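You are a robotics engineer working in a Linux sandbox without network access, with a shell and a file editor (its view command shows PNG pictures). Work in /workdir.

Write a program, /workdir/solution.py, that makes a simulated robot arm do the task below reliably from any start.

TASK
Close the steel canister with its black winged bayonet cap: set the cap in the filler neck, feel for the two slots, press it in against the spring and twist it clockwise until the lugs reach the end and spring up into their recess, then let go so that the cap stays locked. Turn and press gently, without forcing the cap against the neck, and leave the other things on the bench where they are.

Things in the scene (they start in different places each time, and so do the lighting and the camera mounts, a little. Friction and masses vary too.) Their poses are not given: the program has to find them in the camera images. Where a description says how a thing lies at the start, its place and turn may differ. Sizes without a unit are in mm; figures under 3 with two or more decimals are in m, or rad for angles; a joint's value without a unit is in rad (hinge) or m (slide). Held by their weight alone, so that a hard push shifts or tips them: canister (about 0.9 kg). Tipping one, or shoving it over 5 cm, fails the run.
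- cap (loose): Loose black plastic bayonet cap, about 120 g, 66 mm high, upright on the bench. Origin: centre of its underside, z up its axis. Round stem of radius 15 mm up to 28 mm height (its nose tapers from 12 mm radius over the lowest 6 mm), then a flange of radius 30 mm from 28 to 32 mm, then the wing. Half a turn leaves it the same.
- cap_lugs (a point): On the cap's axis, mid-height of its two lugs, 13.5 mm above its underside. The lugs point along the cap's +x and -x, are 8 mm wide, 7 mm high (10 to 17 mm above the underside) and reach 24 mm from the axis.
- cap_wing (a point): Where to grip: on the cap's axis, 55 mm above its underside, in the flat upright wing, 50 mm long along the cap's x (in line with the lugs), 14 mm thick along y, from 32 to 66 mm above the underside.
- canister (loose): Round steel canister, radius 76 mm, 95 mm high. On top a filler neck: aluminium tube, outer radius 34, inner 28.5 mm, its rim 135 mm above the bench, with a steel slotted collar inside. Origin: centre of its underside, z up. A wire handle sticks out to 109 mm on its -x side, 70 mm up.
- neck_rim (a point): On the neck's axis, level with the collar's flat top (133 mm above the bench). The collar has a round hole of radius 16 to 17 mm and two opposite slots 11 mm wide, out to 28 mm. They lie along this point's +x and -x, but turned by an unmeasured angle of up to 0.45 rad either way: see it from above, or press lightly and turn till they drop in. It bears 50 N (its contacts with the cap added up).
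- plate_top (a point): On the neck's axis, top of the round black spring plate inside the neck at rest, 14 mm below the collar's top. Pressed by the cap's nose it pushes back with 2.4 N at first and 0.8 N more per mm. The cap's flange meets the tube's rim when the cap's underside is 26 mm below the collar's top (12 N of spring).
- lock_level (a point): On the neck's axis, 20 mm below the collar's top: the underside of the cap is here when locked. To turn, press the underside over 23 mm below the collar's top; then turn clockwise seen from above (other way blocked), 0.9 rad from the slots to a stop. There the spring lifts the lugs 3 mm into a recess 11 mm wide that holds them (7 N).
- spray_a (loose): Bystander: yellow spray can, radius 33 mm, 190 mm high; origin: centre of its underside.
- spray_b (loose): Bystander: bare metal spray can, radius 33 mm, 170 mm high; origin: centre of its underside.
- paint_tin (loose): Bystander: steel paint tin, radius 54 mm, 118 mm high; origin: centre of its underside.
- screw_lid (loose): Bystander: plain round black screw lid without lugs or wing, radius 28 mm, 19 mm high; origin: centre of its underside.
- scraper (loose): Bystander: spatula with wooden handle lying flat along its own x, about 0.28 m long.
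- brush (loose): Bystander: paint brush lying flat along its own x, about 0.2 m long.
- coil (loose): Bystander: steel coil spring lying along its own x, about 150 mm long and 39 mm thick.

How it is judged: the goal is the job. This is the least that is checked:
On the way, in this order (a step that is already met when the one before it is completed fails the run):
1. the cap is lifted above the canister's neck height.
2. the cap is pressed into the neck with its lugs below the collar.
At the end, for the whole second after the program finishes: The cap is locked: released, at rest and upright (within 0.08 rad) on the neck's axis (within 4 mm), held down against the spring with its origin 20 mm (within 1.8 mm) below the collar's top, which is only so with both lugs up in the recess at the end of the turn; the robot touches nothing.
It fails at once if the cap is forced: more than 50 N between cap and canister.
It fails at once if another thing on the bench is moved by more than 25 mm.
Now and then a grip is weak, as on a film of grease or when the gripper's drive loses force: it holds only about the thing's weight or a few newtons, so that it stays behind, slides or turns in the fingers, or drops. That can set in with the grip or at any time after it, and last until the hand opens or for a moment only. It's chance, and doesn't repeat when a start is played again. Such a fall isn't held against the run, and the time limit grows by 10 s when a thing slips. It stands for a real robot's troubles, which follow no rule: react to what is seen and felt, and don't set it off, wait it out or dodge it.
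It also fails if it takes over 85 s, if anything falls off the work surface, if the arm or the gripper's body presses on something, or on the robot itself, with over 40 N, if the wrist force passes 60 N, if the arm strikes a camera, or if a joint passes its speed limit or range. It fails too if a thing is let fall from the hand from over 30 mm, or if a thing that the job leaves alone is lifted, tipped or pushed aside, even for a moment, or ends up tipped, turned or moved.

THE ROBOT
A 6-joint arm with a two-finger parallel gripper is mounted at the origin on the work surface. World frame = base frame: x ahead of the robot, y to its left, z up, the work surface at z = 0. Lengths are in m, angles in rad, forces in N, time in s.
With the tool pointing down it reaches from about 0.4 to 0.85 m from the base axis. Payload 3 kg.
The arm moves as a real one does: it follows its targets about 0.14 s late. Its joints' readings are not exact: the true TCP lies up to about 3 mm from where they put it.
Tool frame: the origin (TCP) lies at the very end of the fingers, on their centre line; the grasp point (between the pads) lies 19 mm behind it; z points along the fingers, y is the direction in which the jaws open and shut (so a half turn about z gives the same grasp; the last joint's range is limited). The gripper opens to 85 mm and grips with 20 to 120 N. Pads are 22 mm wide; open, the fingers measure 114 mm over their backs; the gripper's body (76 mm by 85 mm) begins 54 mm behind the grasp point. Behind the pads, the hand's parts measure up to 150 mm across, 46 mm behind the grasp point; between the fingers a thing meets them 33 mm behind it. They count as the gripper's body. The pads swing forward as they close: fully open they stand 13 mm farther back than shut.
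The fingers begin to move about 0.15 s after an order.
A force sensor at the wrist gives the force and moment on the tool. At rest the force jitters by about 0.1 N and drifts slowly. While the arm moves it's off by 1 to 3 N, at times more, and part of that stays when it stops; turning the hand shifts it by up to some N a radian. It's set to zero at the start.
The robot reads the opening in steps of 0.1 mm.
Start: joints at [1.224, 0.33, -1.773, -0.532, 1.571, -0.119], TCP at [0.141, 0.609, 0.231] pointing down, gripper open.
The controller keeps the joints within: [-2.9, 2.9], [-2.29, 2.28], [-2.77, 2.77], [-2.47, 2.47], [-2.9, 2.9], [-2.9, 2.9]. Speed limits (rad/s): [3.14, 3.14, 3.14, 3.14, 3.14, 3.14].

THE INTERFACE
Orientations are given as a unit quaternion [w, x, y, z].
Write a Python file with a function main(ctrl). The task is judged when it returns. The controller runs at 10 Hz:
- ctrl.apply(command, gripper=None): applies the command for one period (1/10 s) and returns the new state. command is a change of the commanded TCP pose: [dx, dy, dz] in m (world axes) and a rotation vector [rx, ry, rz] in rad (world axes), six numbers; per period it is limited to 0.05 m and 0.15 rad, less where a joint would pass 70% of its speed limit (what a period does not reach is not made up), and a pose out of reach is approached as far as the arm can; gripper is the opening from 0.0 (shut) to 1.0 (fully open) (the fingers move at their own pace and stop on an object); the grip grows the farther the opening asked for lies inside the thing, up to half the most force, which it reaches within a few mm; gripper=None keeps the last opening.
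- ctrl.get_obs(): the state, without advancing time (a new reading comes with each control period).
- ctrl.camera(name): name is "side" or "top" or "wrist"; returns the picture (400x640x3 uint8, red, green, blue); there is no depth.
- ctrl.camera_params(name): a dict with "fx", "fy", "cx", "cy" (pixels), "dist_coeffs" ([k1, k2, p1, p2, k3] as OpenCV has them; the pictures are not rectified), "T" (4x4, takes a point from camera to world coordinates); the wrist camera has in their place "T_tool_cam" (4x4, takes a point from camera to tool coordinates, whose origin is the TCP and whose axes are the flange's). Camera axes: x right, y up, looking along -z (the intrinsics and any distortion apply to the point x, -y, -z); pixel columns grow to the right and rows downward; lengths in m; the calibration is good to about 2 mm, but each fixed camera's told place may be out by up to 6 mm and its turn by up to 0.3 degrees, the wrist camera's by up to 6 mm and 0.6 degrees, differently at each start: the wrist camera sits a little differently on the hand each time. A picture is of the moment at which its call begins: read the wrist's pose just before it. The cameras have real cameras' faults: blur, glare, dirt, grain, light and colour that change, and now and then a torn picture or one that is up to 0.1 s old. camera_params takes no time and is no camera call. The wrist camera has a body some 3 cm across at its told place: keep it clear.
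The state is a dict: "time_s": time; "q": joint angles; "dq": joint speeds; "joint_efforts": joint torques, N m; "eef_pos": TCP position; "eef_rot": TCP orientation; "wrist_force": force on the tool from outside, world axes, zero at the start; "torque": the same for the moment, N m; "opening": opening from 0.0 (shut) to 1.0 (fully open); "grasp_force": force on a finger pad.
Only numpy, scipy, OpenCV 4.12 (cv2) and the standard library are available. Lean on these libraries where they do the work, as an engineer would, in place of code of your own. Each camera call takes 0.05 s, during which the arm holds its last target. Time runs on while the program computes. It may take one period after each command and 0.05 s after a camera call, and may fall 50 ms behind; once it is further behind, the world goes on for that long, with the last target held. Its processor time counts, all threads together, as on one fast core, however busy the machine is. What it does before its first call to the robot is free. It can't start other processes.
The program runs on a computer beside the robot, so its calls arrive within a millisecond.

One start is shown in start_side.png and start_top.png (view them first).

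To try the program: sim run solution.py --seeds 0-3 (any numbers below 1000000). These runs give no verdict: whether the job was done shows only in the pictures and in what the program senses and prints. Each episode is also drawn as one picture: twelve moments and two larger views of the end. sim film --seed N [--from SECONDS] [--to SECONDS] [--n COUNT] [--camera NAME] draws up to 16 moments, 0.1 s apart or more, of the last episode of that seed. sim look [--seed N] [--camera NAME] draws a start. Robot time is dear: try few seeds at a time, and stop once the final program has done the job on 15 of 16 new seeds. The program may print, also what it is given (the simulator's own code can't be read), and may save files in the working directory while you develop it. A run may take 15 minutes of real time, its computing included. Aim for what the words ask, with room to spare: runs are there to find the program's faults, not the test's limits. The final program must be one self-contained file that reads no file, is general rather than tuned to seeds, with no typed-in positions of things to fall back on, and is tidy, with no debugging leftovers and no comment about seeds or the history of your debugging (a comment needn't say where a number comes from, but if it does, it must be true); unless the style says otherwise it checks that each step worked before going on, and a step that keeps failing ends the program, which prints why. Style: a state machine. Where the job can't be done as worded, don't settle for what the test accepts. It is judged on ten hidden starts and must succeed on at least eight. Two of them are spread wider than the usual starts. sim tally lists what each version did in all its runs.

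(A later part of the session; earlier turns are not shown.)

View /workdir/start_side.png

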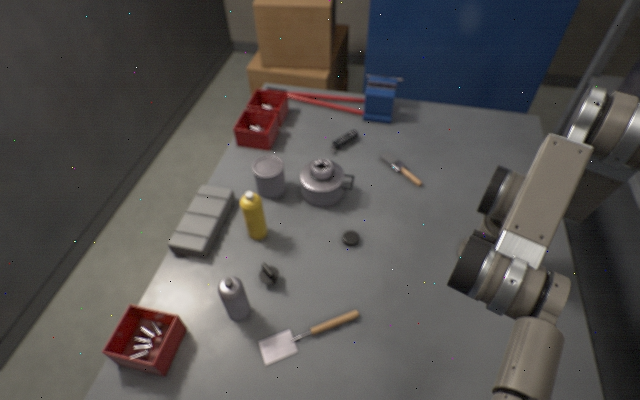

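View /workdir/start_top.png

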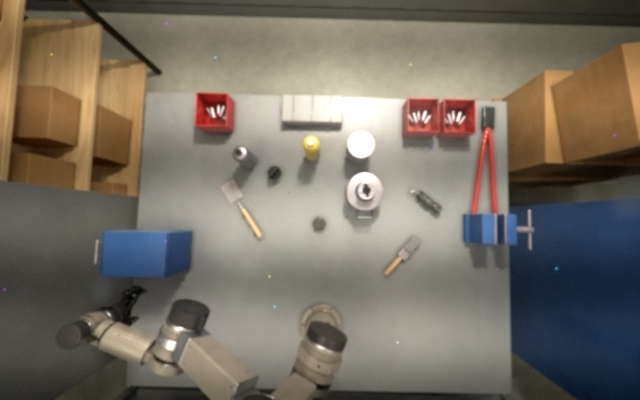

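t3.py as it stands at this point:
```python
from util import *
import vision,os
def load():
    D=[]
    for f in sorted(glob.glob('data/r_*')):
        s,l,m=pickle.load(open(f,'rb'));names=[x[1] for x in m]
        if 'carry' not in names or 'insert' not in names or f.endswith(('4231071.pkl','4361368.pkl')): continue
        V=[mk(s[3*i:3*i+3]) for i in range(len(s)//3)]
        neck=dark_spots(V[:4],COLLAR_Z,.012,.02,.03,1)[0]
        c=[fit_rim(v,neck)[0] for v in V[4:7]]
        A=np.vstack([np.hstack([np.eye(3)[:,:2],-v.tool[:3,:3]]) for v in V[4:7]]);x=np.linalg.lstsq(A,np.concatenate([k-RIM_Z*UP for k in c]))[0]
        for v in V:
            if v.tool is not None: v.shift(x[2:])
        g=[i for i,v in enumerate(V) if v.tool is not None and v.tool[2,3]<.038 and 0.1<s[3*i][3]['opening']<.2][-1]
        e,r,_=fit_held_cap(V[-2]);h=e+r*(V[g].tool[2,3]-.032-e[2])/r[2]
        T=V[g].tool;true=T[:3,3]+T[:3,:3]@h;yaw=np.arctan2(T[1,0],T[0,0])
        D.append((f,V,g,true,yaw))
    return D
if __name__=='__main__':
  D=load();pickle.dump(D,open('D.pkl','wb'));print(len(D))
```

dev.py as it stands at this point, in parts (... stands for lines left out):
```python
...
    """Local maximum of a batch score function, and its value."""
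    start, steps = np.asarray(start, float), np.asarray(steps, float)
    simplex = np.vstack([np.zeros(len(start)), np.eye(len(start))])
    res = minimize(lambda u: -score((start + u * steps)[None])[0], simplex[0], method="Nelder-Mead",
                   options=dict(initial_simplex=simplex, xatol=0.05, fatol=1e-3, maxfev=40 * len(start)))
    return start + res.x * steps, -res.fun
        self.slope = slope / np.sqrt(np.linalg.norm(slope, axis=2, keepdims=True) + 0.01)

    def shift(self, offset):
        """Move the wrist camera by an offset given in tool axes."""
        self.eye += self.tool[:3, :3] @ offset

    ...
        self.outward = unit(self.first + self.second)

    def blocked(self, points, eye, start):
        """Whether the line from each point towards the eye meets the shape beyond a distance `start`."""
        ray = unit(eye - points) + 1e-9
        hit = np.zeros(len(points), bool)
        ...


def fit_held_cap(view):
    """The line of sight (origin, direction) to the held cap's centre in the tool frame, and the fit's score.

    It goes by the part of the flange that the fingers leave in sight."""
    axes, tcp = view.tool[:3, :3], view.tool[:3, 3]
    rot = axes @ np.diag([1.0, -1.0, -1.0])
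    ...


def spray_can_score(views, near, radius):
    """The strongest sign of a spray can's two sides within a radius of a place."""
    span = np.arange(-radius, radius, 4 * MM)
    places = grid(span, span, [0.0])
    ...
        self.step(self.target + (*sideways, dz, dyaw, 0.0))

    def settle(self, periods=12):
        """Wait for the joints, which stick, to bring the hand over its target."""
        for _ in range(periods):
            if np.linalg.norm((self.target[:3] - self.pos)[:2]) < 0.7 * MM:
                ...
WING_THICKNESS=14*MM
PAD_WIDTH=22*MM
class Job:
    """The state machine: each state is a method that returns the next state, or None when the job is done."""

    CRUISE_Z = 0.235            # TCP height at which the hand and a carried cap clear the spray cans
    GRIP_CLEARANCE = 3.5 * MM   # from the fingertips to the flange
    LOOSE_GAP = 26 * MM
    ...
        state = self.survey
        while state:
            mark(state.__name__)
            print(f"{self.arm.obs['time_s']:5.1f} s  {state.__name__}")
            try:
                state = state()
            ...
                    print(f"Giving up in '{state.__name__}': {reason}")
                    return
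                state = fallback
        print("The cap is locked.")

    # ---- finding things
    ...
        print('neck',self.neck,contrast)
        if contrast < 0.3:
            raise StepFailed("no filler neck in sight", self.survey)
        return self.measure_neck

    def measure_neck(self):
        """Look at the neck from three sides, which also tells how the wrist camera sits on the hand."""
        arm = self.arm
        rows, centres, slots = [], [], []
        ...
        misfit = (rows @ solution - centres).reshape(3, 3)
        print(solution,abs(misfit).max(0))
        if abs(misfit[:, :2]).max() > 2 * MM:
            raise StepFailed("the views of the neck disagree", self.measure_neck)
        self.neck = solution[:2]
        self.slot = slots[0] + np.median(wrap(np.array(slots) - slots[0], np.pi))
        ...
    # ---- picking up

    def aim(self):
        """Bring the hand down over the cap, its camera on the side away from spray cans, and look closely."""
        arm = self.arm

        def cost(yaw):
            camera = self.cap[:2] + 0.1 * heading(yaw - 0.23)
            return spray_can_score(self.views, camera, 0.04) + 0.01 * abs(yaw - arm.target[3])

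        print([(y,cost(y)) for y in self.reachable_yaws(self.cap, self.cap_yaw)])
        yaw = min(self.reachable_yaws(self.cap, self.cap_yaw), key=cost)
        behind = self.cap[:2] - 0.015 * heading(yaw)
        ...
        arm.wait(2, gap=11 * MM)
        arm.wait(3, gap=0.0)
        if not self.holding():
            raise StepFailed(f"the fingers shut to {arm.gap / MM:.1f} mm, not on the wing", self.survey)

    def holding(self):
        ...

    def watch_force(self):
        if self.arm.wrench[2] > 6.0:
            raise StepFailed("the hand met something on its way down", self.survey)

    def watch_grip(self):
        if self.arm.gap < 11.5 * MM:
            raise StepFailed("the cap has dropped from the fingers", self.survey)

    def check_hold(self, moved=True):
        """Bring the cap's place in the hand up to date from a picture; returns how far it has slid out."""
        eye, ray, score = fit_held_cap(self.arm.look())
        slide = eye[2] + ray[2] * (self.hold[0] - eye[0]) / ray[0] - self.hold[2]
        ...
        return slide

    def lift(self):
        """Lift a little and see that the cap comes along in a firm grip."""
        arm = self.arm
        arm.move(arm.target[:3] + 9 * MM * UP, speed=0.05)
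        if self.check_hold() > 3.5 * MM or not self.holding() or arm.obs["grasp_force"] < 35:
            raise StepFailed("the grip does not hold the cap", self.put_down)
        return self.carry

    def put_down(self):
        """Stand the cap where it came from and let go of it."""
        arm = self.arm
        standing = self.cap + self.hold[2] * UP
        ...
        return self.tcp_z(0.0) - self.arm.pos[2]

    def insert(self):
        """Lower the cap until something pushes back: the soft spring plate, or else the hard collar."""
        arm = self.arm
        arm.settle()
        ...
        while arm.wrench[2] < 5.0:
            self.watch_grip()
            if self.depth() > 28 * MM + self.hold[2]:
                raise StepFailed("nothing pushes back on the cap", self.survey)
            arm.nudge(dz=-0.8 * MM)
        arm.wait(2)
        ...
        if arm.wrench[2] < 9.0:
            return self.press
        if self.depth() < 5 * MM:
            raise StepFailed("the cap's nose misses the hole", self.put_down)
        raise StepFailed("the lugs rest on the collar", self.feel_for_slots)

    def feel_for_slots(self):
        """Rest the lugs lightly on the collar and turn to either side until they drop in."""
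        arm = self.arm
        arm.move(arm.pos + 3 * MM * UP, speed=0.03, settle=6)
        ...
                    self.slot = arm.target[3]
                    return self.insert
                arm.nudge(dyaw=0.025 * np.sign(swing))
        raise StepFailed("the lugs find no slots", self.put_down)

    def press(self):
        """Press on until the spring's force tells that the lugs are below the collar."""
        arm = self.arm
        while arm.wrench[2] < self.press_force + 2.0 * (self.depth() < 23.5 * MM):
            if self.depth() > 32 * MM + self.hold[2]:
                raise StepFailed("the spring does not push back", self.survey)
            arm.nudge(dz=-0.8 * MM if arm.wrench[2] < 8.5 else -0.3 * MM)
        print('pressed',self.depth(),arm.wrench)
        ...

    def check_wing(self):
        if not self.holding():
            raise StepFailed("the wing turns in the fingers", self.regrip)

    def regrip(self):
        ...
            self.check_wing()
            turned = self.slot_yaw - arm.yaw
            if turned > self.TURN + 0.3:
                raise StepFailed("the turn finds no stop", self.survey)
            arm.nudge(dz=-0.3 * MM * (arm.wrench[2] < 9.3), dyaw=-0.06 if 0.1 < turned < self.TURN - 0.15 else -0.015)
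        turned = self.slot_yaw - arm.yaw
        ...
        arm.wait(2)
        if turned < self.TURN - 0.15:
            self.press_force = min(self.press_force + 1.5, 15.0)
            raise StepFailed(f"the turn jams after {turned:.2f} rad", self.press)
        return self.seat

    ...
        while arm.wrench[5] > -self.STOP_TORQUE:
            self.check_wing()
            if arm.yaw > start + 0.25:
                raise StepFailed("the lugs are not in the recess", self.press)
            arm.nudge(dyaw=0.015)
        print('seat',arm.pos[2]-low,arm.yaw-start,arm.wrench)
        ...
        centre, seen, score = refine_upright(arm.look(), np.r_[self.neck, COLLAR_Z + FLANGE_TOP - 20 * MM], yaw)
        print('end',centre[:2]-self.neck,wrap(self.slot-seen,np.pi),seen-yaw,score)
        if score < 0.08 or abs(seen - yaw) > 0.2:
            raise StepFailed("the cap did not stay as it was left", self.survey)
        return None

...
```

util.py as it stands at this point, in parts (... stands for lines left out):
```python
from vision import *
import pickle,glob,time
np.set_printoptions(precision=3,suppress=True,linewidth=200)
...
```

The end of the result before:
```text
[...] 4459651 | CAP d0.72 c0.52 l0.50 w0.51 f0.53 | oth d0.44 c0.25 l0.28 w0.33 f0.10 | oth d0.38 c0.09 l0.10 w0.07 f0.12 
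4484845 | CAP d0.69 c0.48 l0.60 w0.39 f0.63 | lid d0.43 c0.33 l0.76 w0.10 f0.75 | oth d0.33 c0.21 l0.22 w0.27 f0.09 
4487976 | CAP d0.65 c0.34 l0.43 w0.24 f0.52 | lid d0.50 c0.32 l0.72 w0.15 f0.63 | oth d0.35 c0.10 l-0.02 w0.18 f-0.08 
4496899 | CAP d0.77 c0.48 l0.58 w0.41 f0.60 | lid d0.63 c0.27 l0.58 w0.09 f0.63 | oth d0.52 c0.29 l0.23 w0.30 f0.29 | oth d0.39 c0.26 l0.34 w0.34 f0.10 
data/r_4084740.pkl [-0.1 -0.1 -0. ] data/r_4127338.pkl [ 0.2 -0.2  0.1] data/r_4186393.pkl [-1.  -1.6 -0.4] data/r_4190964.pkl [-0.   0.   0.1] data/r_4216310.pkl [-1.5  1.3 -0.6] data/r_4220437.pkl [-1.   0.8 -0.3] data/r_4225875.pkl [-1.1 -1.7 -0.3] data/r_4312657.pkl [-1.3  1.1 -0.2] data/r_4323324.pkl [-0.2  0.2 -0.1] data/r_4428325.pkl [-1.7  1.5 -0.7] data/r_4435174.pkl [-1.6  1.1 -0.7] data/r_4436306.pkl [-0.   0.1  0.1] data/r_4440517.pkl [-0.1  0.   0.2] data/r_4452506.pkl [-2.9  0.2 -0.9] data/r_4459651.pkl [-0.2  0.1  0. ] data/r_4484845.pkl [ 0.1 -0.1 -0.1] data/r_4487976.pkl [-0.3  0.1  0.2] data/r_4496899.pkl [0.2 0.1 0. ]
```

```bash
cd /workdir; cat > src.py <<'E'
"""Close the canister with its bayonet cap.

The neck and the cap are found by fitting their shapes to the pictures. The cap is then gripped by its wing, set into
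the slots, pressed until the spring's force shows the right depth, turned to the stop and let up into the recess.
`Job` is the state machine, `Arm` moves the hand, and the functions before them do the seeing.
"""
from collections import Counter

import cv2
import numpy as np
from scipy.optimize import minimize
from scipy.spatial.transform import Rotation as Rot

cv2.setNumThreads(1)
MM = 1e-3
UP = np.array([0.0, 0.0, 1.0])

CANISTER_RADIUS = 76 * MM
COLLAR_Z = 133 * MM
RIM_Z = 135 * MM
RIM_RADIUS = 31.25 * MM         # to the middle of the tube's wall
FLANGE_TOP = 32 * MM            # the cap's "centre" is the point on its axis at this height
WING_THICKNESS = 14 * MM
LOCK_TURN = 0.9
FULL_GAP = 85 * MM
PAD_WIDTH = 22 * MM


# ---------------------------------------------------------------- geometry

def unit(vectors):
    return vectors / (np.linalg.norm(vectors, axis=-1, keepdims=True) + 1e-12)


def wrap(angle, period):
    return (angle + period / 2) % period - period / 2


def heading(yaw):
    return np.array([np.cos(yaw), np.sin(yaw)])


def ring(radius, count):
    angles = np.arange(count) * 2 * np.pi / count
    return radius * np.c_[np.cos(angles), np.sin(angles), np.zeros(count)]


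def grid(*axes):
    return np.stack(np.meshgrid(*axes, indexing="ij"), -1).reshape(-1, len(axes))


def attitude(angles):
    """Rotation matrices from (yaw, tip, roll): the shape's axis is tipped from upright towards the yaw."""
    return Rot.from_euler("ZYZ", angles).as_matrix()


def polish(score, start, steps):
    """A local maximum of a batch score function, and its value. A step of zero keeps that number fixed."""
    start, steps = np.asarray(start, float), np.diag(steps)[np.nonzero(steps)]
    simplex = np.vstack([np.zeros(len(steps)), np.eye(len(steps))])
    result = minimize(lambda u: -score((start + u @ steps)[None])[0], simplex[0], method="Nelder-Mead",
                      options=dict(initial_simplex=simplex, xatol=0.05, fatol=1e-3, maxfev=40 * len(steps)))
    return start + result.x @ steps, -result.fun


# ---------------------------------------------------------------- seeing

class View:
    """A grey picture as log brightness and edge directions, with the camera that took it."""

    def __init__(self, image, params, tool=None):
        self.image = image #DBG
        self.params, self.tool = params, tool
        pose = params["T"] if tool is None else tool @ params["T_tool_cam"]
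        self.rot, self.eye = pose[:3, :3], pose[:3, 3].copy()
        self.log = np.log(cv2.GaussianBlur(cv2.medianBlur(image, 3), (0, 0), 0.7) + 8)
        dx, dy = (cv2.Sobel(self.log, -1, *order, scale=1 / 8) for order in ((1, 0), (0, 1)))
        size = cv2.magnitude(dx, dy)
        weight = 1 / np.sqrt(size * size + 0.03 * (size + 0.01))     # strong edges count little more than clear ones
        self.slope = cv2.merge([dx * weight, dy * weight])

    def shift(self, offset):
        """Move the wrist camera by an offset given in tool axes."""
        self.eye += self.tool[:3, :3] @ offset

    def project(self, points):
        local = (points - self.eye) @ self.rot
        x, y = -local[..., 0] / local[..., 2], local[..., 1] / local[..., 2]
        p = self.params
        if np.any(p["dist_coeffs"]):
            k1, k2, p1, p2, k3 = p["dist_coeffs"]
            r = x * x + y * y
            f = 1 + r * (k1 + r * (k2 + r * k3))
            x, y = x * f + 2 * p1 * x * y + p2 * (r + 2 * x * x), y * f + p1 * (r + 2 * y * y) + 2 * p2 * x * y
        return np.stack([p["fx"] * x + p["cx"], p["fy"] * y + p["cy"]], -1).astype(np.float32)

    @staticmethod
    def sample(layer, pixels):
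        return cv2.remap(layer, pixels, None, cv2.INTER_LINEAR, borderMode=cv2.BORDER_REPLICATE)

    def brightness(self, points):
        return self.sample(self.log, self.project(points))

    def shows(self, points):
        """Which points are in the picture and, for the wrist camera, above the fingers."""
        column, row = np.moveaxis(self.project(points), -1, 0)
        height, width = self.log.shape
        bottom = height - 5 if self.tool is None else 0.62 * height
        return (column > 5) & (column < width - 5) & (row > 5) & (row < bottom)


def dark_spots(views, z, core, inner, outer, count):
    """The best places (x, y, score) at height z where a dark core has a lighter ring all round it."""
    cell = 4 * MM
    gx, gy = np.meshgrid(np.arange(0.26, 0.86, cell), np.arange(-0.5, 0.5, cell), indexing="ij")
    plane = np.dstack([gx, gy, np.full_like(gx, z)])
    half = int(outer / cell) + 1
    u, v = np.mgrid[-half:half + 1, -half:half + 1] * cell
    radius, sector = np.hypot(u, v), np.round(np.arctan2(v, u) * 4 / np.pi) % 8
    masks = [radius <= core] + [(radius >= inner) & (radius <= outer) & (sector == k) for k in range(8)]
    total, seen = np.zeros_like(gx), np.zeros_like(gx)
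    for view in views:
        flat, shown = view.brightness(plane), view.shows(plane)
        means = np.array([cv2.filter2D(flat, -1, np.float32(mask / mask.sum())) for mask in masks])
        total += shown * np.tanh(np.sort(means[1:] - means[0], 0)[:4] / 0.3).mean(0)
        seen += shown
    score, spots = total / (seen + 1), []
    for _ in range(count):
        best = np.unravel_index(score.argmax(), score.shape)
        spots.append((gx[best], gy[best], score[best]))
        score[np.hypot(gx - gx[best], gy - gy[best]) < 0.04] = -1
    return np.array(spots)


def fit_neck(view, guess):
    """The rim's centre and the slots' direction in one view, or None unless it shows the open neck."""
    def around(centres, radius, count=72):
        return view.brightness(centres[:, None] + ring(radius, count))

    def rim(centres):
        beside = around(centres, RIM_RADIUS - 3.5 * MM) + around(centres, RIM_RADIUS + 3.5 * MM)
        return np.tanh((around(centres, RIM_RADIUS) - beside / 2) / 0.3).mean(1)

    def hole(centres):
        return np.tanh((around(centres, 20 * MM, 24) - around(centres, 12 * MM, 24)) / 0.5).mean(1)

    span = np.arange(-18, 19) * MM
    centres = grid(span + guess[0], span + guess[1], [RIM_Z])
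    centre, contrast = polish(rim, centres[np.argmax(rim(centres) + hole(centres))], [MM, MM, 3 * MM])
    print('rim', centre, round(contrast, 2), hole(centre[None])) #DBG
    if contrast < 0.3 or hole(centre[None])[0] < 0.25:
        return None
    angles = np.arange(0, np.pi, 0.005)
    slots = grid(np.r_[-26:-18:2, 20:28:2] * MM, np.arange(-6, 7) * MM, [COLLAR_Z - RIM_Z])
    level = view.brightness(centre + slots @ Rot.from_euler("z", -angles).as_matrix()).mean(1)
    return centre, angles[level.argmin()]


class Shape:
    """A dark thing made of cylinders (radius, bottom, top) and boxes (two corners), sizes in mm.

    Its edges are kept as points, each between two faces, measured from the height of the cap's centre."""

    def __init__(self, cylinders, boxes):
        self.cylinders = np.array(cylinders) * MM - (0, FLANGE_TOP, FLANGE_TOP)
        self.boxes = np.reshape(boxes, (-1, 2, 3)) * MM - FLANGE_TOP * UP
        rows = []
        for radius, low, high in self.cylinders:
            for out in ring(1, round(1.2 * radius / MM)):
                rows += [(out * radius + UP * high, out, UP, False), (out * radius + UP * low, out, -UP, False)]
            for out in ring(1, 12):
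                faces = Rot.from_euler("z", [-np.pi / 12, np.pi / 12]).apply(out)
                rows += [(out * radius + UP * z, *faces, False) for z in np.arange(low + 4 * MM, high - MM, 5 * MM)]
        for index, (low, high) in enumerate(self.boxes):
            middle, half = (low + high) / 2, (high - low) / 2
            for shift in range(3):
                along, a, b = np.roll(np.eye(3), shift, 0)
                count = round(half @ along / (2.5 * MM))
                for s, t, k in grid((-1, 1), (-1, 1), range(count)):
                    place = s * a + t * b + along * ((2 * k + 1) / count - 1)
                    rows.append((middle + half * place, s * a, t * b, index == 0))
        self.points, self.first, self.second, self.crease = (np.array(column) for column in zip(*rows))
        self.tangent = unit(np.cross(self.first, self.second))
        self.outward = unit(self.first + self.second)

    def blocked(self, points, eye, start):
        """Whether the line from each point towards the eye meets the shape beyond a distance `start`."""
        ray = unit(eye - points) + 1e-9
        hit = np.zeros(len(points), bool)
        for low, high in self.boxes:
            a, b = (low - points) / ray, (high - points) / ray
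            hit |= np.maximum(np.minimum(a, b).max(1), start) < np.maximum(a, b).min(1)
        nearest = -np.sum(points[:, :2] * ray[:, :2], 1) / np.sum(ray[:, :2] ** 2, 1)
        for radius, low, high in self.cylinders:
            a, b = (low - points[:, 2]) / ray[:, 2], (high - points[:, 2]) / ray[:, 2]
            enter, leave = np.maximum(np.minimum(a, b), start), np.maximum(a, b)
            spot = points[:, :2] + ray[:, :2] * np.clip(nearest, enter, leave)[:, None]
            hit |= (enter < leave) & (np.hypot(*spot.T) < radius)
        return hit

    def edges(self, view, rot, centre, keep=None):
        """Points, tangents and outline flags of the outline and of the first box's creases, as a view sees them.

        The outline's tangents run so that the shape always lies on the same side of them."""
        eye = rot.T @ (view.eye - centre)
        ray = eye - self.points
        faces_a, faces_b = np.sum(self.first * ray, 1) > 0, np.sum(self.second * ray, 1) > 0
        side = unit(np.cross(self.tangent, ray))
        sense = np.sign(np.sum(side * self.outward, 1))[:, None]
        outline = (faces_a != faces_b) & ~self.blocked(self.points + MM * sense * side, eye, -1.0)
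        lifted = self.points + 0.3 * MM * (self.outward + UP)
        shown = outline | self.crease & (faces_a | faces_b) & ~self.blocked(lifted, eye, 0.0)
        if keep:
            shown &= keep(self.points, outline)
        return self.points[shown], (self.tangent * sense)[shown], outline[shown]

    def scorer(self, view, rot, centre, keep=None):
        """A function that rates batches of poses near the given one: 1 for a perfect match, about 0 for clutter."""
        points, tangents, outline = self.edges(view, rot, centre, keep)

        def score(rots, centres):
            turn = rots.transpose(0, 2, 1)
            world = points @ turn + centres[:, None]
            pixels = view.project(world)
            along = unit(view.project(world + MM * tangents @ turn) - pixels)
            slope = view.sample(view.slope, pixels)
            across = slope[..., 1] * along[..., 0] - slope[..., 0] * along[..., 1]
            astray = slope[..., 0] * along[..., 0] + slope[..., 1] * along[..., 1]
            return (np.where(outline, across, abs(across)) - abs(astray)).mean(1)
        return score

    def rest_height(self, rots):
        """The height of the centre above what the shape rests on."""
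        return -np.min(rots[..., 2, :] @ self.points.T, -1)

    def search(self, views, guess, attitudes, reach=14 * MM, floor=0.0):
        """The best pose (x, y, z, yaw, tip, roll) resting on a floor near a guess, and its score.

        Each view picks its own place, as the views' errors differ."""
        span = np.arange(-reach, reach + 1e-6, 2 * MM)
        tried = []
        for angles in attitudes:
            rot = attitude(angles)
            centres = grid(span + guess[0], span + guess[1], [floor + self.rest_height(rot)])
            values = np.array([self.scorer(view, rot, centres.mean(0))(rot[None], centres) for view in views])
            tried.append((values.max(1).mean(), *np.median(centres[values.argmax(1)], 0), *angles))
        best = max(tried)
        return np.array(best[1:]), best[0]

    def refine(self, view, pose, free_tip=False):
        """A better pose from one view, its height being known, and how well the outline alone matches there."""
        score = self.scorer(view, attitude(pose[3:]), pose[:3])
        pose, _ = polish(lambda poses: score(attitude(poses[:, 3:]), poses[:, :3]), pose,
                         [MM, MM, 0.0, 0.04, 0.0, 0.1 * free_tip])
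        rot = attitude(pose[3:])
        return pose, self.scorer(view, rot, pose[:3], lambda _, outline: outline)(rot[None], pose[None, :3])[0]


# The sizes are a little under the true ones, as rounded edges and glow make dark things look smaller.
CAP = Shape([(29.4, 28.5, 32), (14.5, 0, 28)],
            [[(-24.5, -6.3, 32), (24.5, 6.3, 65.5)], [(-24, -4, 10), (24, 4, 17)]])
LID = Shape([(27.5, 0, 19)], [])


def upright(yaws):
    return grid(np.atleast_1d(yaws), [0.0], [0.0])


def lying_attitudes():
    """The ways in which the cap comes to rest on its side: on flange and stem, or on flange and wing."""
    stem_down = [(roll, np.arange(0.7, 1.45, 0.02)) for roll in np.arange(0, np.pi, np.pi / 6)]
    wing_down = [(roll, np.arange(1.68, 2.4, 0.02)) for roll in (0.0, np.pi / 2)]
    rows = []
    for roll, tips in stem_down + wing_down:
        tip = tips[CAP.rest_height(attitude(grid([0.0], tips, [roll]))).argmin()]
        rows.append(grid(np.arange(0, 2 * np.pi, np.pi / 10), [tip], [roll]))
    return np.vstack(rows)


LYING = lying_attitudes()


def fit_held_cap(view):
    """The line of sight (origin, direction) to the held cap's centre in the tool frame, and the fit's score.

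    It goes by the part of the flange that the fingers leave in sight."""
    axes, tcp = view.tool[:3, :3], view.tool[:3, 3]
    rot = axes @ np.diag([1.0, -1.0, -1.0])
    edges = CAP.scorer(view, rot, tcp + axes[:, 2] * 5 * MM,
                       lambda p, _: (p[:, 0] > -6 * MM) & (np.hypot(p[:, 0], p[:, 1]) > 29 * MM))

    def score(offsets):
        return edges(rot[None], offsets @ axes.T + tcp)

    offsets = grid(np.arange(-8, 8, 0.7) * MM, [-MM, 0.0, MM], np.arange(-2, 34) * MM)
    centre, value = polish(score, offsets[score(offsets).argmax()], [0.5 * MM, 0.5 * MM, MM])
    eye = (view.eye - tcp) @ axes
    return eye, centre - eye, value


def spray_can_score(views, near, radius):
    """The strongest sign of a spray can's two sides within a radius of a place."""
    span = np.arange(-radius, radius, 4 * MM)
    places = grid(span, span, [0.0])
    places = places[np.linalg.norm(places, axis=1) < radius] + (*near, 0.0)
    total, seen = np.zeros(len(places)), np.zeros(len(places))
    for view in views:
        side = 33 * MM * unit(np.cross(places - view.eye, UP))
        strengths, shown = [], view.shows(places + 0.06 * UP)
        for foot in (places - side, places + side):
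            pixels = view.project(foot[:, None] + np.outer(np.linspace(0.01, 0.12, 6), UP))
            along = unit(pixels[:, -1] - pixels[:, 0])
            slope = view.sample(view.slope, pixels).mean(1)
            strengths.append(abs(slope[:, 1] * along[:, 0] - slope[:, 0] * along[:, 1]))
        total += shown * np.sqrt(strengths[0] * strengths[1])
        seen += shown
    return np.max(total / (seen + 1))


def clutter(views, places):
    """How many edges the views show on the bench within 6 cm of each place."""
    patch = np.vstack([ring(radius * MM, radius) for radius in range(6, 61, 6)])
    points = np.c_[places, np.zeros(len(places))][:, None] + patch
    return sum(np.sum(view.sample(view.slope, view.project(points)) ** 2, -1).mean(1) for view in views)


# ---------------------------------------------------------------- moving

class Arm:
    """Moves the hand in poses (x, y, z, yaw, pitch); pitch turns it about the jaws' axis, 0 being straight down."""

    def __init__(self, ctrl):
        self.ctrl, self.obs = ctrl, ctrl.get_obs()
        ahead = self.tool[:3, 0]
        self.target = np.r_[self.pos, np.arctan2(ahead[1], ahead[0]), 0.0]
        self.camera_offset = np.zeros(3)
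        self.zero = np.zeros(6)

    @property
    def pos(self):
        return np.array(self.obs["eef_pos"])

    @property
    def tool(self):
        pose = np.eye(4)
        pose[:3, :3] = Rot.from_quat(self.obs["eef_rot"], scalar_first=True).as_matrix()
        pose[:3, 3] = self.pos
        return pose

    @property
    def yaw(self):
        ahead = self.tool[:3, 0]
        return self.target[3] + wrap(np.arctan2(ahead[1], ahead[0]) - self.target[3], 2 * np.pi)

    @property
    def wrench(self):
        return np.r_[self.obs["wrist_force"], self.obs["torque"]] - self.zero

    @property
    def load(self):
        """The upward force on the hand."""
        return self.wrench[2]

    @property
    def gap(self):
        return self.obs["opening"] * FULL_GAP

    def step(self, target=None, gap=None):
        target = self.target if target is None else np.array(target, float)
        turn = Rot.from_euler("ZY", target[3:]) * Rot.from_euler("ZY", self.target[3:]).inv()
        self.obs = self.ctrl.apply(np.r_[target[:3] - self.target[:3], turn.as_rotvec()],
                                   None if gap is None else gap / FULL_GAP)
        self.target = target

    def wait(self, periods, gap=None):
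        for _ in range(periods):
            self.step(gap=gap)

    def nudge(self, dz=0.0, dyaw=0.0, sideways=(0.0, 0.0)):
        self.step(self.target + (*sideways, dz, dyaw, 0.0))

    def move(self, pos, yaw=None, pitch=0.0, speed=0.4, turn_rate=1.35, settle=3, gap=None, watch=None):
        start = self.target
        change = np.r_[pos, start[3] if yaw is None else yaw, pitch] - start
        periods = 1 + int(10 * max(np.linalg.norm(change[:3]) / speed, np.linalg.norm(change[3:]) / turn_rate))
        rates = np.convolve(np.ones(periods), np.ones(min(4, periods)))
        for share in np.r_[np.cumsum(rates) / rates.sum(), np.ones(settle)]:
            self.step(start + share * change, gap)
            if watch:
                watch()

    def rise(self, z, **options):
        if self.target[2] < z:
            self.move((*self.target[:2], z), pitch=self.target[4], settle=0, **options)

    def settle(self):
        """Wait for the joints, which stick, to bring the hand over its target."""
        for _ in range(12):
            if np.linalg.norm(self.target[:2] - self.pos[:2]) < 0.7 * MM:
                break
            self.step()

    def tare(self):
        readings = []
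        for _ in range(3):
            self.step()
            readings.append(self.wrench)
        self.zero = self.zero + np.mean(readings[1:], 0)

    def look(self, name="wrist"):
        """A view from the median of three frames, which leaves out a torn one."""
        self.obs = self.ctrl.get_obs()
        tool = self.tool if name == "wrist" else None
        a, b, c = (cv2.cvtColor(self.ctrl.camera(name), cv2.COLOR_RGB2GRAY) for _ in range(3))
        view = View(np.float32(np.clip(c, np.minimum(a, b), np.maximum(a, b))), self.ctrl.camera_params(name), tool)
        if tool is not None:
            view.shift(self.camera_offset)
        return view

    def yaws_at(self, place, yaw, turn=0.0):
        """The yaws, half turns apart and nearest first, that the last joint allows with a clockwise turn to follow."""
        radial = np.arctan2(place[1], place[0]) - 0.14      # the wrist sits to the side of the arm's plane
        options = wrap(yaw, np.pi) + np.pi * np.arange(-2, 3)
        options = options[(options - radial < 2.75) & (options - turn - radial > -2.75)]
        return sorted(options, key=lambda option: abs(option - self.target[3]))


# ---------------------------------------------------------------- the job

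class StepFailed(Exception):
    """Raised with the reason and the state from which to go on, or None if there is no way on."""


class Job:
    """The state machine: each state is a method that returns the next state, or None when the job is done.

    A depth is that of the cap's underside below the collar's top."""

    CRUISE_Z = 0.235            # TCP height at which the hand and a carried cap clear the spray cans
    LOOSE_GAP = 28 * MM
    STOP_TORQUE = 0.15
    MAX_LEAN = 1.05
    TRIES = 4

    def __init__(self, ctrl):
        self.arm = Arm(ctrl)
        self.failures = Counter()
        self.views = []             # wide views of the bench
        self.neck = self.slot = None
        self.cap = None             # pose (x, y, z, yaw, tip, roll) of the cap where it was last seen at rest
        self.others = []            # dark things that are known not to be the cap
        self.dropped = False
        self.clearance = 3.5 * MM   # from the fingertips to the flange
        self.hold = None            # the cap's centre in the tool frame
        self.slot_yaw = None        # the hand's yaw with the lugs in the slots, once they have gone in
        self.press_force = 10.8     # the spring's force with the lugs clear of the collar and the flange of the rim

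    def run(self):
        state = self.survey
        while state:
            mark(state.__name__) #DBG
            print(f"{self.arm.obs['time_s']:5.1f} s  {state.__name__}")
            try:
                state = state()
            except StepFailed as failure:
                reason, fallback = failure.args
                self.failures[state.__name__] += 1
                if fallback is None or self.failures[state.__name__] >= self.TRIES:
                    print(f"Giving up in '{state.__name__}': {reason}.")
                    return
                print(f"         {reason}")
                state = fallback
        print("The cap is locked.")

    # ---- helpers

    def wide_views(self):
        arm = self.arm
        self.views = [arm.look("top"), arm.look("side")] if not self.views else []
        arm.rise(0.33)
        for y in sorted((0.2, -0.15), key=lambda y: abs(y - arm.target[1])):
            arm.move((0.56, y, 0.33), 0.0, speed=0.45, settle=2, gap=FULL_GAP)
            self.views.append(arm.look())
        if len(self.views) == 2:
            self.views = [arm.look("top"), arm.look("side")] + self.views

    def look_at_neck(self, yaw):
        self.arm.move((*self.neck - 0.02 * heading(yaw), 0.21), yaw)
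        return self.arm.look()

    def on_wing(self):
        return abs(self.arm.gap - WING_THICKNESS + 0.5 * MM) < 2 * MM

    def grip_wing(self):
        arm = self.arm
        arm.wait(2, gap=WING_THICKNESS - 3 * MM)
        arm.wait(3, gap=0.0)
        if not self.on_wing():
            self.dropped = True
            raise StepFailed(f"the fingers shut to {arm.gap / MM:.1f} mm, not on the wing", self.look_again)

    def let_go(self):
        arm = self.arm
        arm.wait(5, gap=0.07 if arm.pos[2] > COLLAR_Z else 0.04)
        arm.rise(arm.pos[2] + 0.045, speed=0.12)

    def watch_descent(self):
        if self.arm.load > 6.0:
            self.clearance += 5 * MM
            self.arm.rise(self.arm.pos[2] + 0.03)
            raise StepFailed("the hand met something on its way down", self.look_again)

    def watch_grip(self):
        if self.arm.gap < WING_THICKNESS - 3 * MM:
            self.dropped = True
            raise StepFailed("the cap has dropped from the fingers", self.look_again)

    def watch_wing(self):
        if not self.on_wing():
            raise StepFailed("the wing turns in the fingers", self.regrip)

    def measure_hold(self, may_have_slid=True):
        """Bring the cap's place in the hand up to date from a picture; returns how far it has slid out."""
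        eye, ray, score = fit_held_cap(self.arm.look())
        slide = eye[2] + ray[2] * (self.hold[0] - eye[0]) / ray[0] - self.hold[2]
        if may_have_slid and slide > 3 * MM:
            self.hold[2] += slide
        elif score > 0.25:
            self.hold = eye + ray * (self.hold[2] - eye[2]) / ray[2]
        print('hold', self.hold, round(slide * 1e3, 1), round(score, 2), round(self.arm.obs['grasp_force'])) #DBG
        return slide

    def tcp_z(self, depth):
        return COLLAR_Z - depth + FLANGE_TOP + self.hold[2]

    def depth(self):
        return self.tcp_z(0.0) - self.arm.pos[2]

    # ---- finding the neck and the cap

    def survey(self):
        self.wide_views()
        spot = dark_spots(self.views, COLLAR_Z, 12 * MM, 20 * MM, 30 * MM, self.TRIES)[self.failures["measure_neck"] // 2]
        print('neck', spot) #DBG
        self.neck = spot[:2]
        return self.measure_neck

    def measure_neck(self):
        """Look at the neck from three sides, which also tells how the wrist camera sits on the hand."""
        rows, centres, slots = [], [], []
        for yaw in (-1.2, 0.0, 1.4):
            view = self.look_at_neck(yaw)
            fit = fit_neck(view, self.neck)
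            if fit is None:
                raise StepFailed("the neck's rim and hole are not to be seen", self.survey)
            rows.append(np.c_[np.eye(3, 2), -view.tool[:3, :3]])
            centres.append(fit[0] - RIM_Z * UP)
            slots.append(fit[1])
        rows, centres = np.vstack(rows), np.concatenate(centres)
        solution = np.linalg.lstsq(rows, centres, rcond=None)[0]
        print('calib', solution) #DBG
        if abs(rows @ solution - centres).reshape(3, 3)[:, :2].max() > 2 * MM:
            raise StepFailed("the views of the neck disagree", self.measure_neck)
        self.neck, self.arm.camera_offset = solution[:2], solution[2:]
        self.slot = slots[0] + np.median(wrap(np.array(slots) - slots[0], np.pi))
        self.slot += SLOT_ERR #DBG
        for view in self.views[2:]:
            view.shift(self.arm.camera_offset)
        return self.find_cap

    def find_cap(self):
        """Go through the dark round things until one has the cap's shape."""
        arm = self.arm
        arm.rise(self.CRUISE_Z)
        spots = dark_spots(self.views, FLANGE_TOP, 24 * MM, 36 * MM, 46 * MM, 6)
        ranked = []
        for *place, darkness in spots:
            if all(np.linalg.norm(np.subtract(place, other)) > 0.025 for other in self.others) and len(ranked) < 3:
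                views = [view for view in self.views[2:] if view.shows(np.r_[place, FLANGE_TOP])] or self.views[:2]
                cap = CAP.search(views, place, upright(np.arange(0, np.pi, 0.3)))[1]
                lid = LID.search(views, place, upright(0.0))[1]
                ranked.append((darkness + cap + 2 * min(0.0, cap - 0.7 * lid), *place))
        print('rank', np.ravel(ranked)) #DBG
        for _, *place in sorted(ranked, reverse=True):
            if self.recognise(np.array(place)):
                if not self.dropped:
                    self.others = [spot[:2] for spot in spots if np.linalg.norm(spot[:2] - self.cap[:2]) > 0.05]
                self.slot_yaw = None
                return self.aim if self.cap[4] == 0 else self.pick_up_lying
        raise StepFailed("the cap is nowhere to be seen", self.look_again)

    def recognise(self, place):
        """Look at a place from the side and from above, and take the pose if the cap is there."""
        arm = self.arm
        views = []
        for dy, yaw in ((np.copysign(0.17, arm.target[1] - place[1]), 0.5), (0.0, 0.0)):
            arm.move((np.clip(place[0], 0.36, 0.78), place[1] + dy, self.CRUISE_Z), yaw, settle=2, gap=FULL_GAP)
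            views.append(arm.look())
        pose, score = CAP.search(views, place, upright(np.arange(0, np.pi, 0.1)))
        if self.dropped:
            pose, score = max((pose, score), CAP.search(views, place, LYING), key=lambda fit: fit[1])
        nearby = pose[3:] + upright(np.arange(-2, 3) * 0.06)
        fits = [CAP.refine(view, CAP.search([view], pose, nearby, 6 * MM)[0], pose[4] != 0) for view in views]
        outline = np.mean([match for _, match in fits])
        lid = LID.search(views, place, upright(0.0))[1]
        print('cap', pose, np.array([score, outline, lid])) #DBG
        if score < 0.25 or outline < 0.35 or score < 0.58 * lid:
            return False
        self.cap = pose if pose[4] == 0 else fits[-1][0]
        self.views += views
        return True

    def look_again(self):
        """After a mishap: see whether the cap sits in the neck, or else where the neck and the cap are now."""
        arm = self.arm
        if arm.gap < self.LOOSE_GAP / 2 + 5 * MM:
            self.let_go()
        arm.rise(self.CRUISE_Z)
        arm.move((*self.neck, self.CRUISE_Z), 0.0, settle=0, gap=FULL_GAP)
        view = self.look_at_neck(0.0)
        fit = fit_neck(view, self.neck)
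        if fit is not None:
            self.neck, self.slot = fit[0][:2], fit[1]
            self.wide_views()
            return self.find_cap
        depth = 13 * MM if self.slot_yaw is None else 21 * MM
        self.cap, score = CAP.search([view], self.neck, upright(np.arange(0, np.pi, 0.1)), floor=COLLAR_Z - depth)
        print('cap', self.cap, score) #DBG
        if score < 0.25:
            raise StepFailed("the neck is neither open nor has it the cap upright in it", self.look_again)
        return self.aim

    # ---- taking the cap to the neck

    def aim(self):
        """Bring the hand down over the cap, its camera on the side away from spray cans, and look closely."""
        arm = self.arm
        place, floor = self.cap[:2], self.cap[2] - FLANGE_TOP

        def risk(yaw):
            camera = place + 0.1 * heading(yaw - 0.23)
            return spray_can_score(self.views, camera, 0.04) + 0.03 * abs(yaw - self.slot_side)

        self.slot_side = arm.target[3]
        yaw = min(arm.yaws_at(place, self.cap[3], 0.0 if self.slot_yaw is None else LOCK_TURN + 0.3), key=risk)
        if abs(yaw - arm.target[3]) > 0.3:
            arm.rise(self.CRUISE_Z)
        behind = place - 0.015 * heading(yaw)
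        arm.move((*behind, arm.target[2]), yaw, settle=0, gap=0.04)
        arm.move((*behind, self.cap[2] + 0.07))
        view = arm.look()
        pose, _ = CAP.search([view], place, upright(yaw + np.arange(-5, 6) * 0.05), 8 * MM, floor)
        self.cap, outline = CAP.refine(view, pose)
        print('aim', self.cap, outline) #DBG
        if outline < 0.25:
            self.dropped = True
            raise StepFailed("from close by it does not look like the upright cap", self.look_again)
        return self.grasp

    def grasp(self):
        arm = self.arm
        centre, yaw = self.cap[:3], self.cap[3]
        arm.move(centre + 0.045 * UP, yaw, speed=0.15, settle=2, gap=self.LOOSE_GAP)
        arm.tare()
        arm.move(centre + self.clearance * UP, speed=0.06, watch=self.watch_descent)
        arm.settle()
        self.hold = (centre - arm.pos) @ arm.tool[:3, :3]
        print('pre', self.hold) #DBG
        self.grip_wing()
        if self.slot_yaw is not None:
            self.slot_yaw = yaw + wrap(self.slot - yaw - LOCK_TURN / 2, np.pi) + LOCK_TURN / 2
            return self.press
        self.measure_hold(may_have_slid=False)
        return self.lift

    def lift(self):
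        """Lift a little and see that the cap comes along in a firm grip."""
        arm = self.arm
        arm.move(arm.target[:3] + 9 * MM * UP, speed=0.05)
        if self.measure_hold() > 4 * MM or not self.on_wing() or arm.obs["grasp_force"] < 35:
            raise StepFailed("the grip does not hold the cap", self.put_down)
        return self.carry

    def put_down(self):
        """Stand the cap where it came from and let go of it."""
        arm = self.arm
        standing = self.cap[:3] + self.hold[2] * UP
        carried = np.linalg.norm(standing[:2] - arm.pos[:2]) > 0.02
        if carried:
            arm.rise(self.CRUISE_Z, watch=self.watch_grip)
            arm.move((*standing[:2], self.CRUISE_Z), self.cap[3], settle=0, watch=self.watch_grip)
            arm.move(standing + 8 * MM * UP, speed=0.2, watch=self.watch_grip)
        arm.tare()
        while arm.load < 2.5 and arm.pos[2] > standing[2] - MM:
            arm.nudge(dz=-0.8 * MM)
        self.let_go()
        return self.look_again if carried else self.aim

    def carry(self):
        arm = self.arm
        arm.rise(self.CRUISE_Z, watch=self.watch_grip)
        yaw = arm.yaws_at(self.neck, self.slot, LOCK_TURN + 0.3)[0]
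        trouble(self, 'carry', yaw) #DBG
        arm.move((*self.neck, self.CRUISE_Z), yaw, settle=2, watch=self.watch_grip)
        self.measure_hold()
        over = self.neck - (arm.tool[:3, :3] @ self.hold)[:2]
        arm.move((*over, self.tcp_z(-5 * MM)), speed=0.15, settle=2, watch=self.watch_grip)
        arm.settle()
        arm.tare()
        trouble(self, 'hover') #DBG
        return self.insert

    # ---- locking

    def insert(self):
        """Lower the cap until something pushes back: the soft spring plate, or else the hard collar."""
        arm = self.arm
        while arm.load < 5.0:
            self.watch_grip()
            if self.depth() > 24 * MM + self.hold[2]:
                raise StepFailed("nothing pushes back on the cap", self.look_again)
            arm.nudge(dz=-0.8 * MM)
        arm.wait(2)
        print('in', self.depth(), arm.wrench) #DBG
        if arm.load < 9.0:
            self.slot_yaw = arm.yaw
            return self.press
        if self.depth() < 5 * MM:
            raise StepFailed("the cap's nose misses the hole", self.put_down)
        raise StepFailed("the lugs rest on the collar", self.feel_for_slots)

    def feel_for_slots(self):
        """Rest the lugs lightly on the collar and turn to either side until they drop in."""
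        arm = self.arm
        collar, start = arm.pos[2], arm.target[3]
        while arm.load > 2.0 and arm.target[2] < collar + 10 * MM:
            arm.nudge(dz=MM)
        arm.move((*arm.target[:2], collar + 2 * MM), speed=0.03, settle=5)
        while arm.load < 3.0 and arm.pos[2] > collar - 2 * MM:
            arm.nudge(dz=-0.2 * MM)
        arm.wait(2)
        resting = arm.load
        print('feel', resting, self.depth()) #DBG
        for swing in (0.2, -0.2, 0.55, -0.55):
            while (start + swing - arm.target[3]) * swing > 0:
                if arm.load < max(0.4 * resting, 1.5):
                    self.slot = arm.target[3]
                    return self.insert
                arm.nudge(dyaw=np.copysign(0.025, swing))
        raise StepFailed("the lugs find no slots", self.put_down)

    def press(self):
        """Press on until the spring's force tells that the lugs are below the collar.

        The force is a gauge of depth that stays true when the cap slides in the fingers."""
        arm = self.arm
        while arm.load < self.press_force + 2.0 * (self.depth() < 23.5 * MM):
            if self.depth() > 32 * MM + self.hold[2]:
                self.slot_yaw = None
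                raise StepFailed("the spring does not push back", self.look_again)
            arm.nudge(dz=-0.8 * MM if arm.load < 8.5 else -0.3 * MM)
        print('pressed', self.depth(), arm.wrench) #DBG
        return self.turn

    def turn(self):
        """Twist clockwise, keeping the spring pressed, until the lugs meet their stop."""
        arm = self.arm
        while arm.wrench[5] < self.STOP_TORQUE:
            self.watch_wing()
            turned = self.slot_yaw - arm.yaw
            trouble(self, 'turn', turned) #DBG
            if turned > LOCK_TURN + 0.3:
                self.slot_yaw = None
                raise StepFailed("the turn finds no stop", self.look_again)
            arm.nudge(dz=-0.3 * MM * (arm.load < 9.3), dyaw=-0.06 if 0.1 < turned < LOCK_TURN - 0.15 else -0.015)
        turned = self.slot_yaw - arm.yaw
        print('turned', turned, self.depth(), arm.wrench) #DBG
        arm.nudge(dyaw=arm.yaw + 0.035 - arm.target[3])
        arm.wait(2)
        if turned < LOCK_TURN - 0.15:
            self.press_force += 1.5
            raise StepFailed(f"the turn jams after {turned:.2f} rad", self.press)
        return self.seat

    def regrip(self):
        """Line the fingers up with the wing, open them and shut them again; their tips keep the cap down."""
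        arm = self.arm
        lag = max(0.0, arm.gap - WING_THICKNESS) / PAD_WIDTH
        arm.nudge(dyaw=arm.yaw + np.copysign(min(lag, 0.1), arm.yaw - arm.target[3]) - arm.target[3])
        arm.wait(4, gap=self.LOOSE_GAP + 4 * MM)
        self.grip_wing()
        return self.press

    def seat(self):
        """Let the spring lift the lugs into the recess, and feel that it holds them against turning back."""
        arm = self.arm
        low = arm.pos[2]
        for _ in range(25):
            if arm.load < 5.0 or arm.pos[2] > low + 3 * MM:
                break
            arm.nudge(dz=0.8 * MM if arm.pos[2] < low + 0.5 * MM else 0.4 * MM, sideways=0.05 * MM * arm.wrench[:2])
        start = arm.yaw
        while arm.wrench[5] > -self.STOP_TORQUE:
            self.watch_wing()
            if arm.yaw > start + 0.25:
                raise StepFailed("the lugs are not in the recess", self.press)
            arm.nudge(dyaw=0.015)
        print('seat', arm.pos[2] - low, arm.yaw - start, arm.wrench) #DBG
        arm.nudge(dyaw=(start + arm.yaw) / 2 - 0.02 - arm.target[3])
        arm.wait(2)
        return self.release

    def release(self):
        """Let go, and see that the cap stays in the neck as it was left."""
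        yaw = self.arm.yaw
        self.let_go()
        view = self.look_at_neck(yaw)
        pose, score = CAP.search([view], self.neck, upright(yaw + np.arange(-6, 7) * 0.05), floor=COLLAR_Z - 20 * MM)
        print('end', pose[:2] - self.neck, wrap(self.slot - pose[3], np.pi), pose[3] - yaw, score) #DBG
        if score < 0.15 or abs(pose[3] - yaw) > 0.22:
            raise StepFailed("the cap did not stay as it was left", self.look_again)
        return None

    # ---- standing a fallen cap up

    def pick_up_lying(self):
        """Grip the fallen cap from above, across its flange."""
        arm = self.arm
        centre, axis = self.cap[:3], self.cap[3]
        yaw = max(arm.yaws_at(centre, axis), key=lambda yaw: np.cos(yaw - axis))
        fingers = centre[:2] + np.outer([-0.06, 0.0, 0.06], heading(yaw + np.pi / 2))
        if np.linalg.norm(fingers - self.neck, axis=1).min() < CANISTER_RADIUS + 10 * MM:
            raise StepFailed("the fallen cap lies too close to the canister to be gripped", None)
        behind = centre[:2] - 0.015 * heading(yaw)
        arm.move((*behind, self.CRUISE_Z), yaw, settle=0, gap=FULL_GAP)
        arm.move((*behind, 0.1))
        view = arm.look()
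        pose, _ = CAP.search([view], centre, self.cap[3:] + upright(np.arange(-4, 5) * 0.06), 8 * MM)
        self.cap, outline = CAP.refine(view, pose, free_tip=True)
        print('lying', self.cap, outline) #DBG
        if outline < 0.25:
            raise StepFailed("from close by it does not look like the fallen cap", self.look_again)
        centre, yaw = self.cap[:3], yaw + self.cap[3] - axis
        arm.move((*centre[:2], 0.07), yaw, speed=0.15, settle=1)
        arm.tare()
        arm.move(centre - 15 * MM * UP, speed=0.08, watch=self.watch_descent)
        arm.wait(5, gap=0.05)
        print('flange', arm.gap, arm.obs['grasp_force'], arm.wrench) #DBG
        self.watch_flange()
        return self.stand_up

    def watch_flange(self):
        if not 55 * MM < self.arm.gap < 64 * MM:
            self.arm.wait(4, gap=FULL_GAP)
            raise StepFailed("the fingers are not on the fallen cap's flange", self.look_again)

    def stand_up(self):
        """Lean the hand over a bare patch of bench to raise the cap's axis, and set the cap down there.

        A cap that lay on its wing comes to lie on its stem, and stands after a second pass."""
        arm = self.arm
        sense = np.sign(np.cos(arm.yaw - self.cap[3]))
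        lean = min(self.cap[4], self.MAX_LEAN)
        places = grid(np.arange(0.42, 0.51, 0.02), np.arange(0.06, 0.23, 0.02))
        crowding = np.maximum(0.0, 0.2 - np.linalg.norm(places - self.neck, axis=1))
        place = places[np.argmin(clutter(self.views[1:4], places) + 5 * crowding)]
        yaw, pitch = np.arctan2(place[1], place[0]) - sense * np.pi / 2, -sense * lean
        height = CAP.rest_height(attitude([0.0, self.cap[4] - lean, self.cap[5]]))
        tcp = np.r_[place, height] + Rot.from_euler("ZY", [yaw, pitch]).apply(-15 * MM * UP)
        print('stand', place, sense, lean, height) #DBG
        arm.rise(self.CRUISE_Z, watch=self.watch_flange)
        arm.move((*tcp[:2], self.CRUISE_Z), yaw, settle=0, watch=self.watch_flange)
        arm.move(tcp + 10 * MM * UP, yaw, pitch, speed=0.2, turn_rate=0.9, watch=self.watch_flange)
        arm.tare()
        while arm.load < 2.0 and arm.pos[2] > tcp[2] - 8 * MM:
            arm.step(arm.target - (0, 0, MM, 0, 0))
        print('down', arm.pos - tcp, arm.wrench) #DBG
        arm.wait(4, gap=FULL_GAP)
        arm.rise(0.1, speed=0.2)
        arm.move((*place + (0.0, 0.17), self.CRUISE_Z), yaw, turn_rate=0.9, settle=0)
        if not self.recognise(place):
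            raise StepFailed("the cap is not where it was set down", self.look_again)
        if self.cap[4] != 0:
            raise StepFailed("the cap still lies on its side", self.pick_up_lying)
        return self.aim


def main(ctrl):
    Job(ctrl).run()
E
python3 - <<'E'
s=open('/workdir/src.py').read()
s=s.replace("abs(yaw - self.slot_side)\n\n        self.slot_side = arm.target[3]\n","abs(yaw - arm.target[3])\n\n")
s=s.replace("free_tip","free_roll")
open('/workdir/src.py','w').write(s)
E
cat > build.sh <<'E'
grep -v '#DBG' src.py > solution.py
(cat src.py devwrap.py; echo 'SLOT_ERR=0'; echo 'def trouble(*a): pass'; [ -n "$1" ] && cat $1) > dev.py
E
sh build.sh; sed -i 's/^from vision import \*/from src import */' util.py
cat > t6.py <<'E'
from util import *
import t3,src,io,contextlib
src.print=lambda *a:None
t3.fit_rim=lambda v,g:fit_neck(v,g)
D=t3.load()
for f,V,g,true,yaw in D:
    e,r,sc=fit_held_cap(V[-2]);T=V[g].tool
    p,_=CAP.search([V[g-1]],true,upright(yaw+np.arange(-5,6)*.05+.07),.008);p,ol=CAP.refine(V[g-1],p)
    t=time.time();pp,s1=CAP.search(V[7:9],true,upright(np.arange(0,np.pi,.1)));t1=time.time();s2=CAP.search(V[7:9],true,LYING)[1];t2=time.time()
    l=LID.search(V[7:9],true,upright(0.))[1]
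    o2=np.mean([CAP.refine(v,CAP.search([v],pp,pp[3:]+upright(np.arange(-2,3)*.06),.006)[0])[1] for v in V[7:9]])
    neck=fit_neck(V[5],dark_spots(V[:4],COLLAR_Z,.012,.02,.03,1)[0])[0]
    ey=np.arctan2(V[-1].tool[1,0],V[-1].tool[0,0]);pe,se=CAP.search([V[-1]],neck,upright(np.arange(0,np.pi,.1)),floor=.113)
    print(f[7:14],'held',(e+r)*1e3,round(sc,2),'aim',np.r_[((p[:3]-true)@T[:3,:3])[:2]*1e3,p[3]-yaw,ol].round(2),'rec',np.array([wrap(pp[3]-yaw,np.pi),s1,o2,s2,s1/l]).round(2),'end',fit_neck(V[-1],neck) is None,np.round([wrap(pe[3]-ey,np.pi),se],2))
print(t1-t,t2-t1,np.unique(LYING[:,1:],axis=0))
E
python3 t6.py
```

```text
4084740 held [-0.678  0.31   4.368] 0.72 aim [0.58 2.08 0.09 0.43] rec [0.19 0.39 0.47 0.31 0.87] end True [-0.03  0.56]
4127338 held [-0.728  1.083  0.758] 0.81 aim [ 2.63 -0.33  0.    0.79] rec [0.06 0.45 0.72 0.45 0.71] end True [0.05 0.5 ]
4186393 held [-2.937 -0.384  7.938] 0.79 aim [ 0.35 -0.18  0.    0.76] rec [0.01 0.48 0.63 0.42 0.81] end True [0.04 0.57]
4190964 held [-0.774  0.582  1.323] 0.79 aim [ 2.01 -0.31 -0.01  0.72] rec [-0.01  0.55  0.71  0.49  0.93] end True [0.03 0.45]
4216310 held [-0.941 -0.05   3.88 ] 0.75 aim [ 0.75  0.02 -0.01  0.65] rec [-0.01  0.34  0.26  0.26  1.05] end True [-0.    0.49]
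4220437 held [-1.139  0.413  3.694] 0.8 aim [ 2.77  0.26 -0.01  0.52] rec [-0.05  0.34  0.46  0.25  0.85] end True [0.02 0.39]
4225875 held [-1.966  0.084  5.125] 0.75 aim [ 1.75 -0.06  0.    0.75] rec [0.04 0.5  0.65 0.5  0.83] end True [0.01 0.57]
4312657 held [-4.508 -0.074  4.592] 0.74 aim [ 2.11 -0.01 -0.    0.45] rec [-0.51  0.24  0.2   0.31  0.95] end True [-0.04  0.53]
4323324 held [-1.892 -0.112  5.805] 0.69 aim [ 0.26 -0.32 -0.    0.71] rec [-0.09  0.4   0.52  0.4   0.76] end True [0.03 0.32]
4428325 held [-3.102 -0.054  4.583] 0.79 aim [ 2.95 -0.23 -0.    0.47] rec [-0.02  0.45  0.64  0.46  0.82] end True [-0.01  0.43]
4435174 held [-2.259 -0.258  7.254] 0.59 aim [-0.56 -0.81  0.05  0.69] rec [0.06 0.46 0.6  0.43 0.78] end False [0.03 0.5 ]
4436306 held [-0.515  0.523  2.906] 0.76 aim [ 1.11 -0.    0.01  0.65] rec [-0.01  0.47  0.67  0.43  0.76] end True [-0.03  0.47]
4440517 held [-6.26   1.184  4.17 ] 0.79 aim [ 5.82 -0.78 -0.04  0.36] rec [0.02 0.51 0.58 0.39 1.  ] end True [0.   0.56]
4452506 held [-0.864  0.509  1.827] 0.7 aim [ 2.42 -0.43  0.    0.6 ] rec [0.07 0.47 0.55 0.44 0.89] end True [0.05 0.45]
4459651 held [-1.631 -0.702  4.216] 0.79 aim [2.13 1.51 0.03 0.6 ] rec [0.1  0.47 0.5  0.39 1.02] end True [-0.05  0.5 ]
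4484845 held [-0.29   1.328  1.982] 0.74 aim [ 3.14 -0.93  0.    0.7 ] rec [0.02 0.46 0.54 0.36 0.89] end True [0.04 0.47]
4487976 held [-3.264  0.394  5.814] 0.79 aim [ 1.77 -0.22  0.    0.57] rec [-0.08  0.35  0.47  0.33  0.97] end True [-0.06  0.38]
4496899 held [-2.34  -1.087  7.385] 0.81 aim [0.44 0.63 0.01 0.7 ] rec [0.11 0.46 0.52 0.38 0.91] end True [-0.05  0.47]
0.2040097713470459 1.1718049049377441 [[1.1   1.047]
 [1.1   1.571]
 [1.1   2.094]
 [1.18  0.524]
 [1.18  2.618]
 [1.3   0.   ]
 [1.7   0.   ]
 [2.18  1.571]]
```

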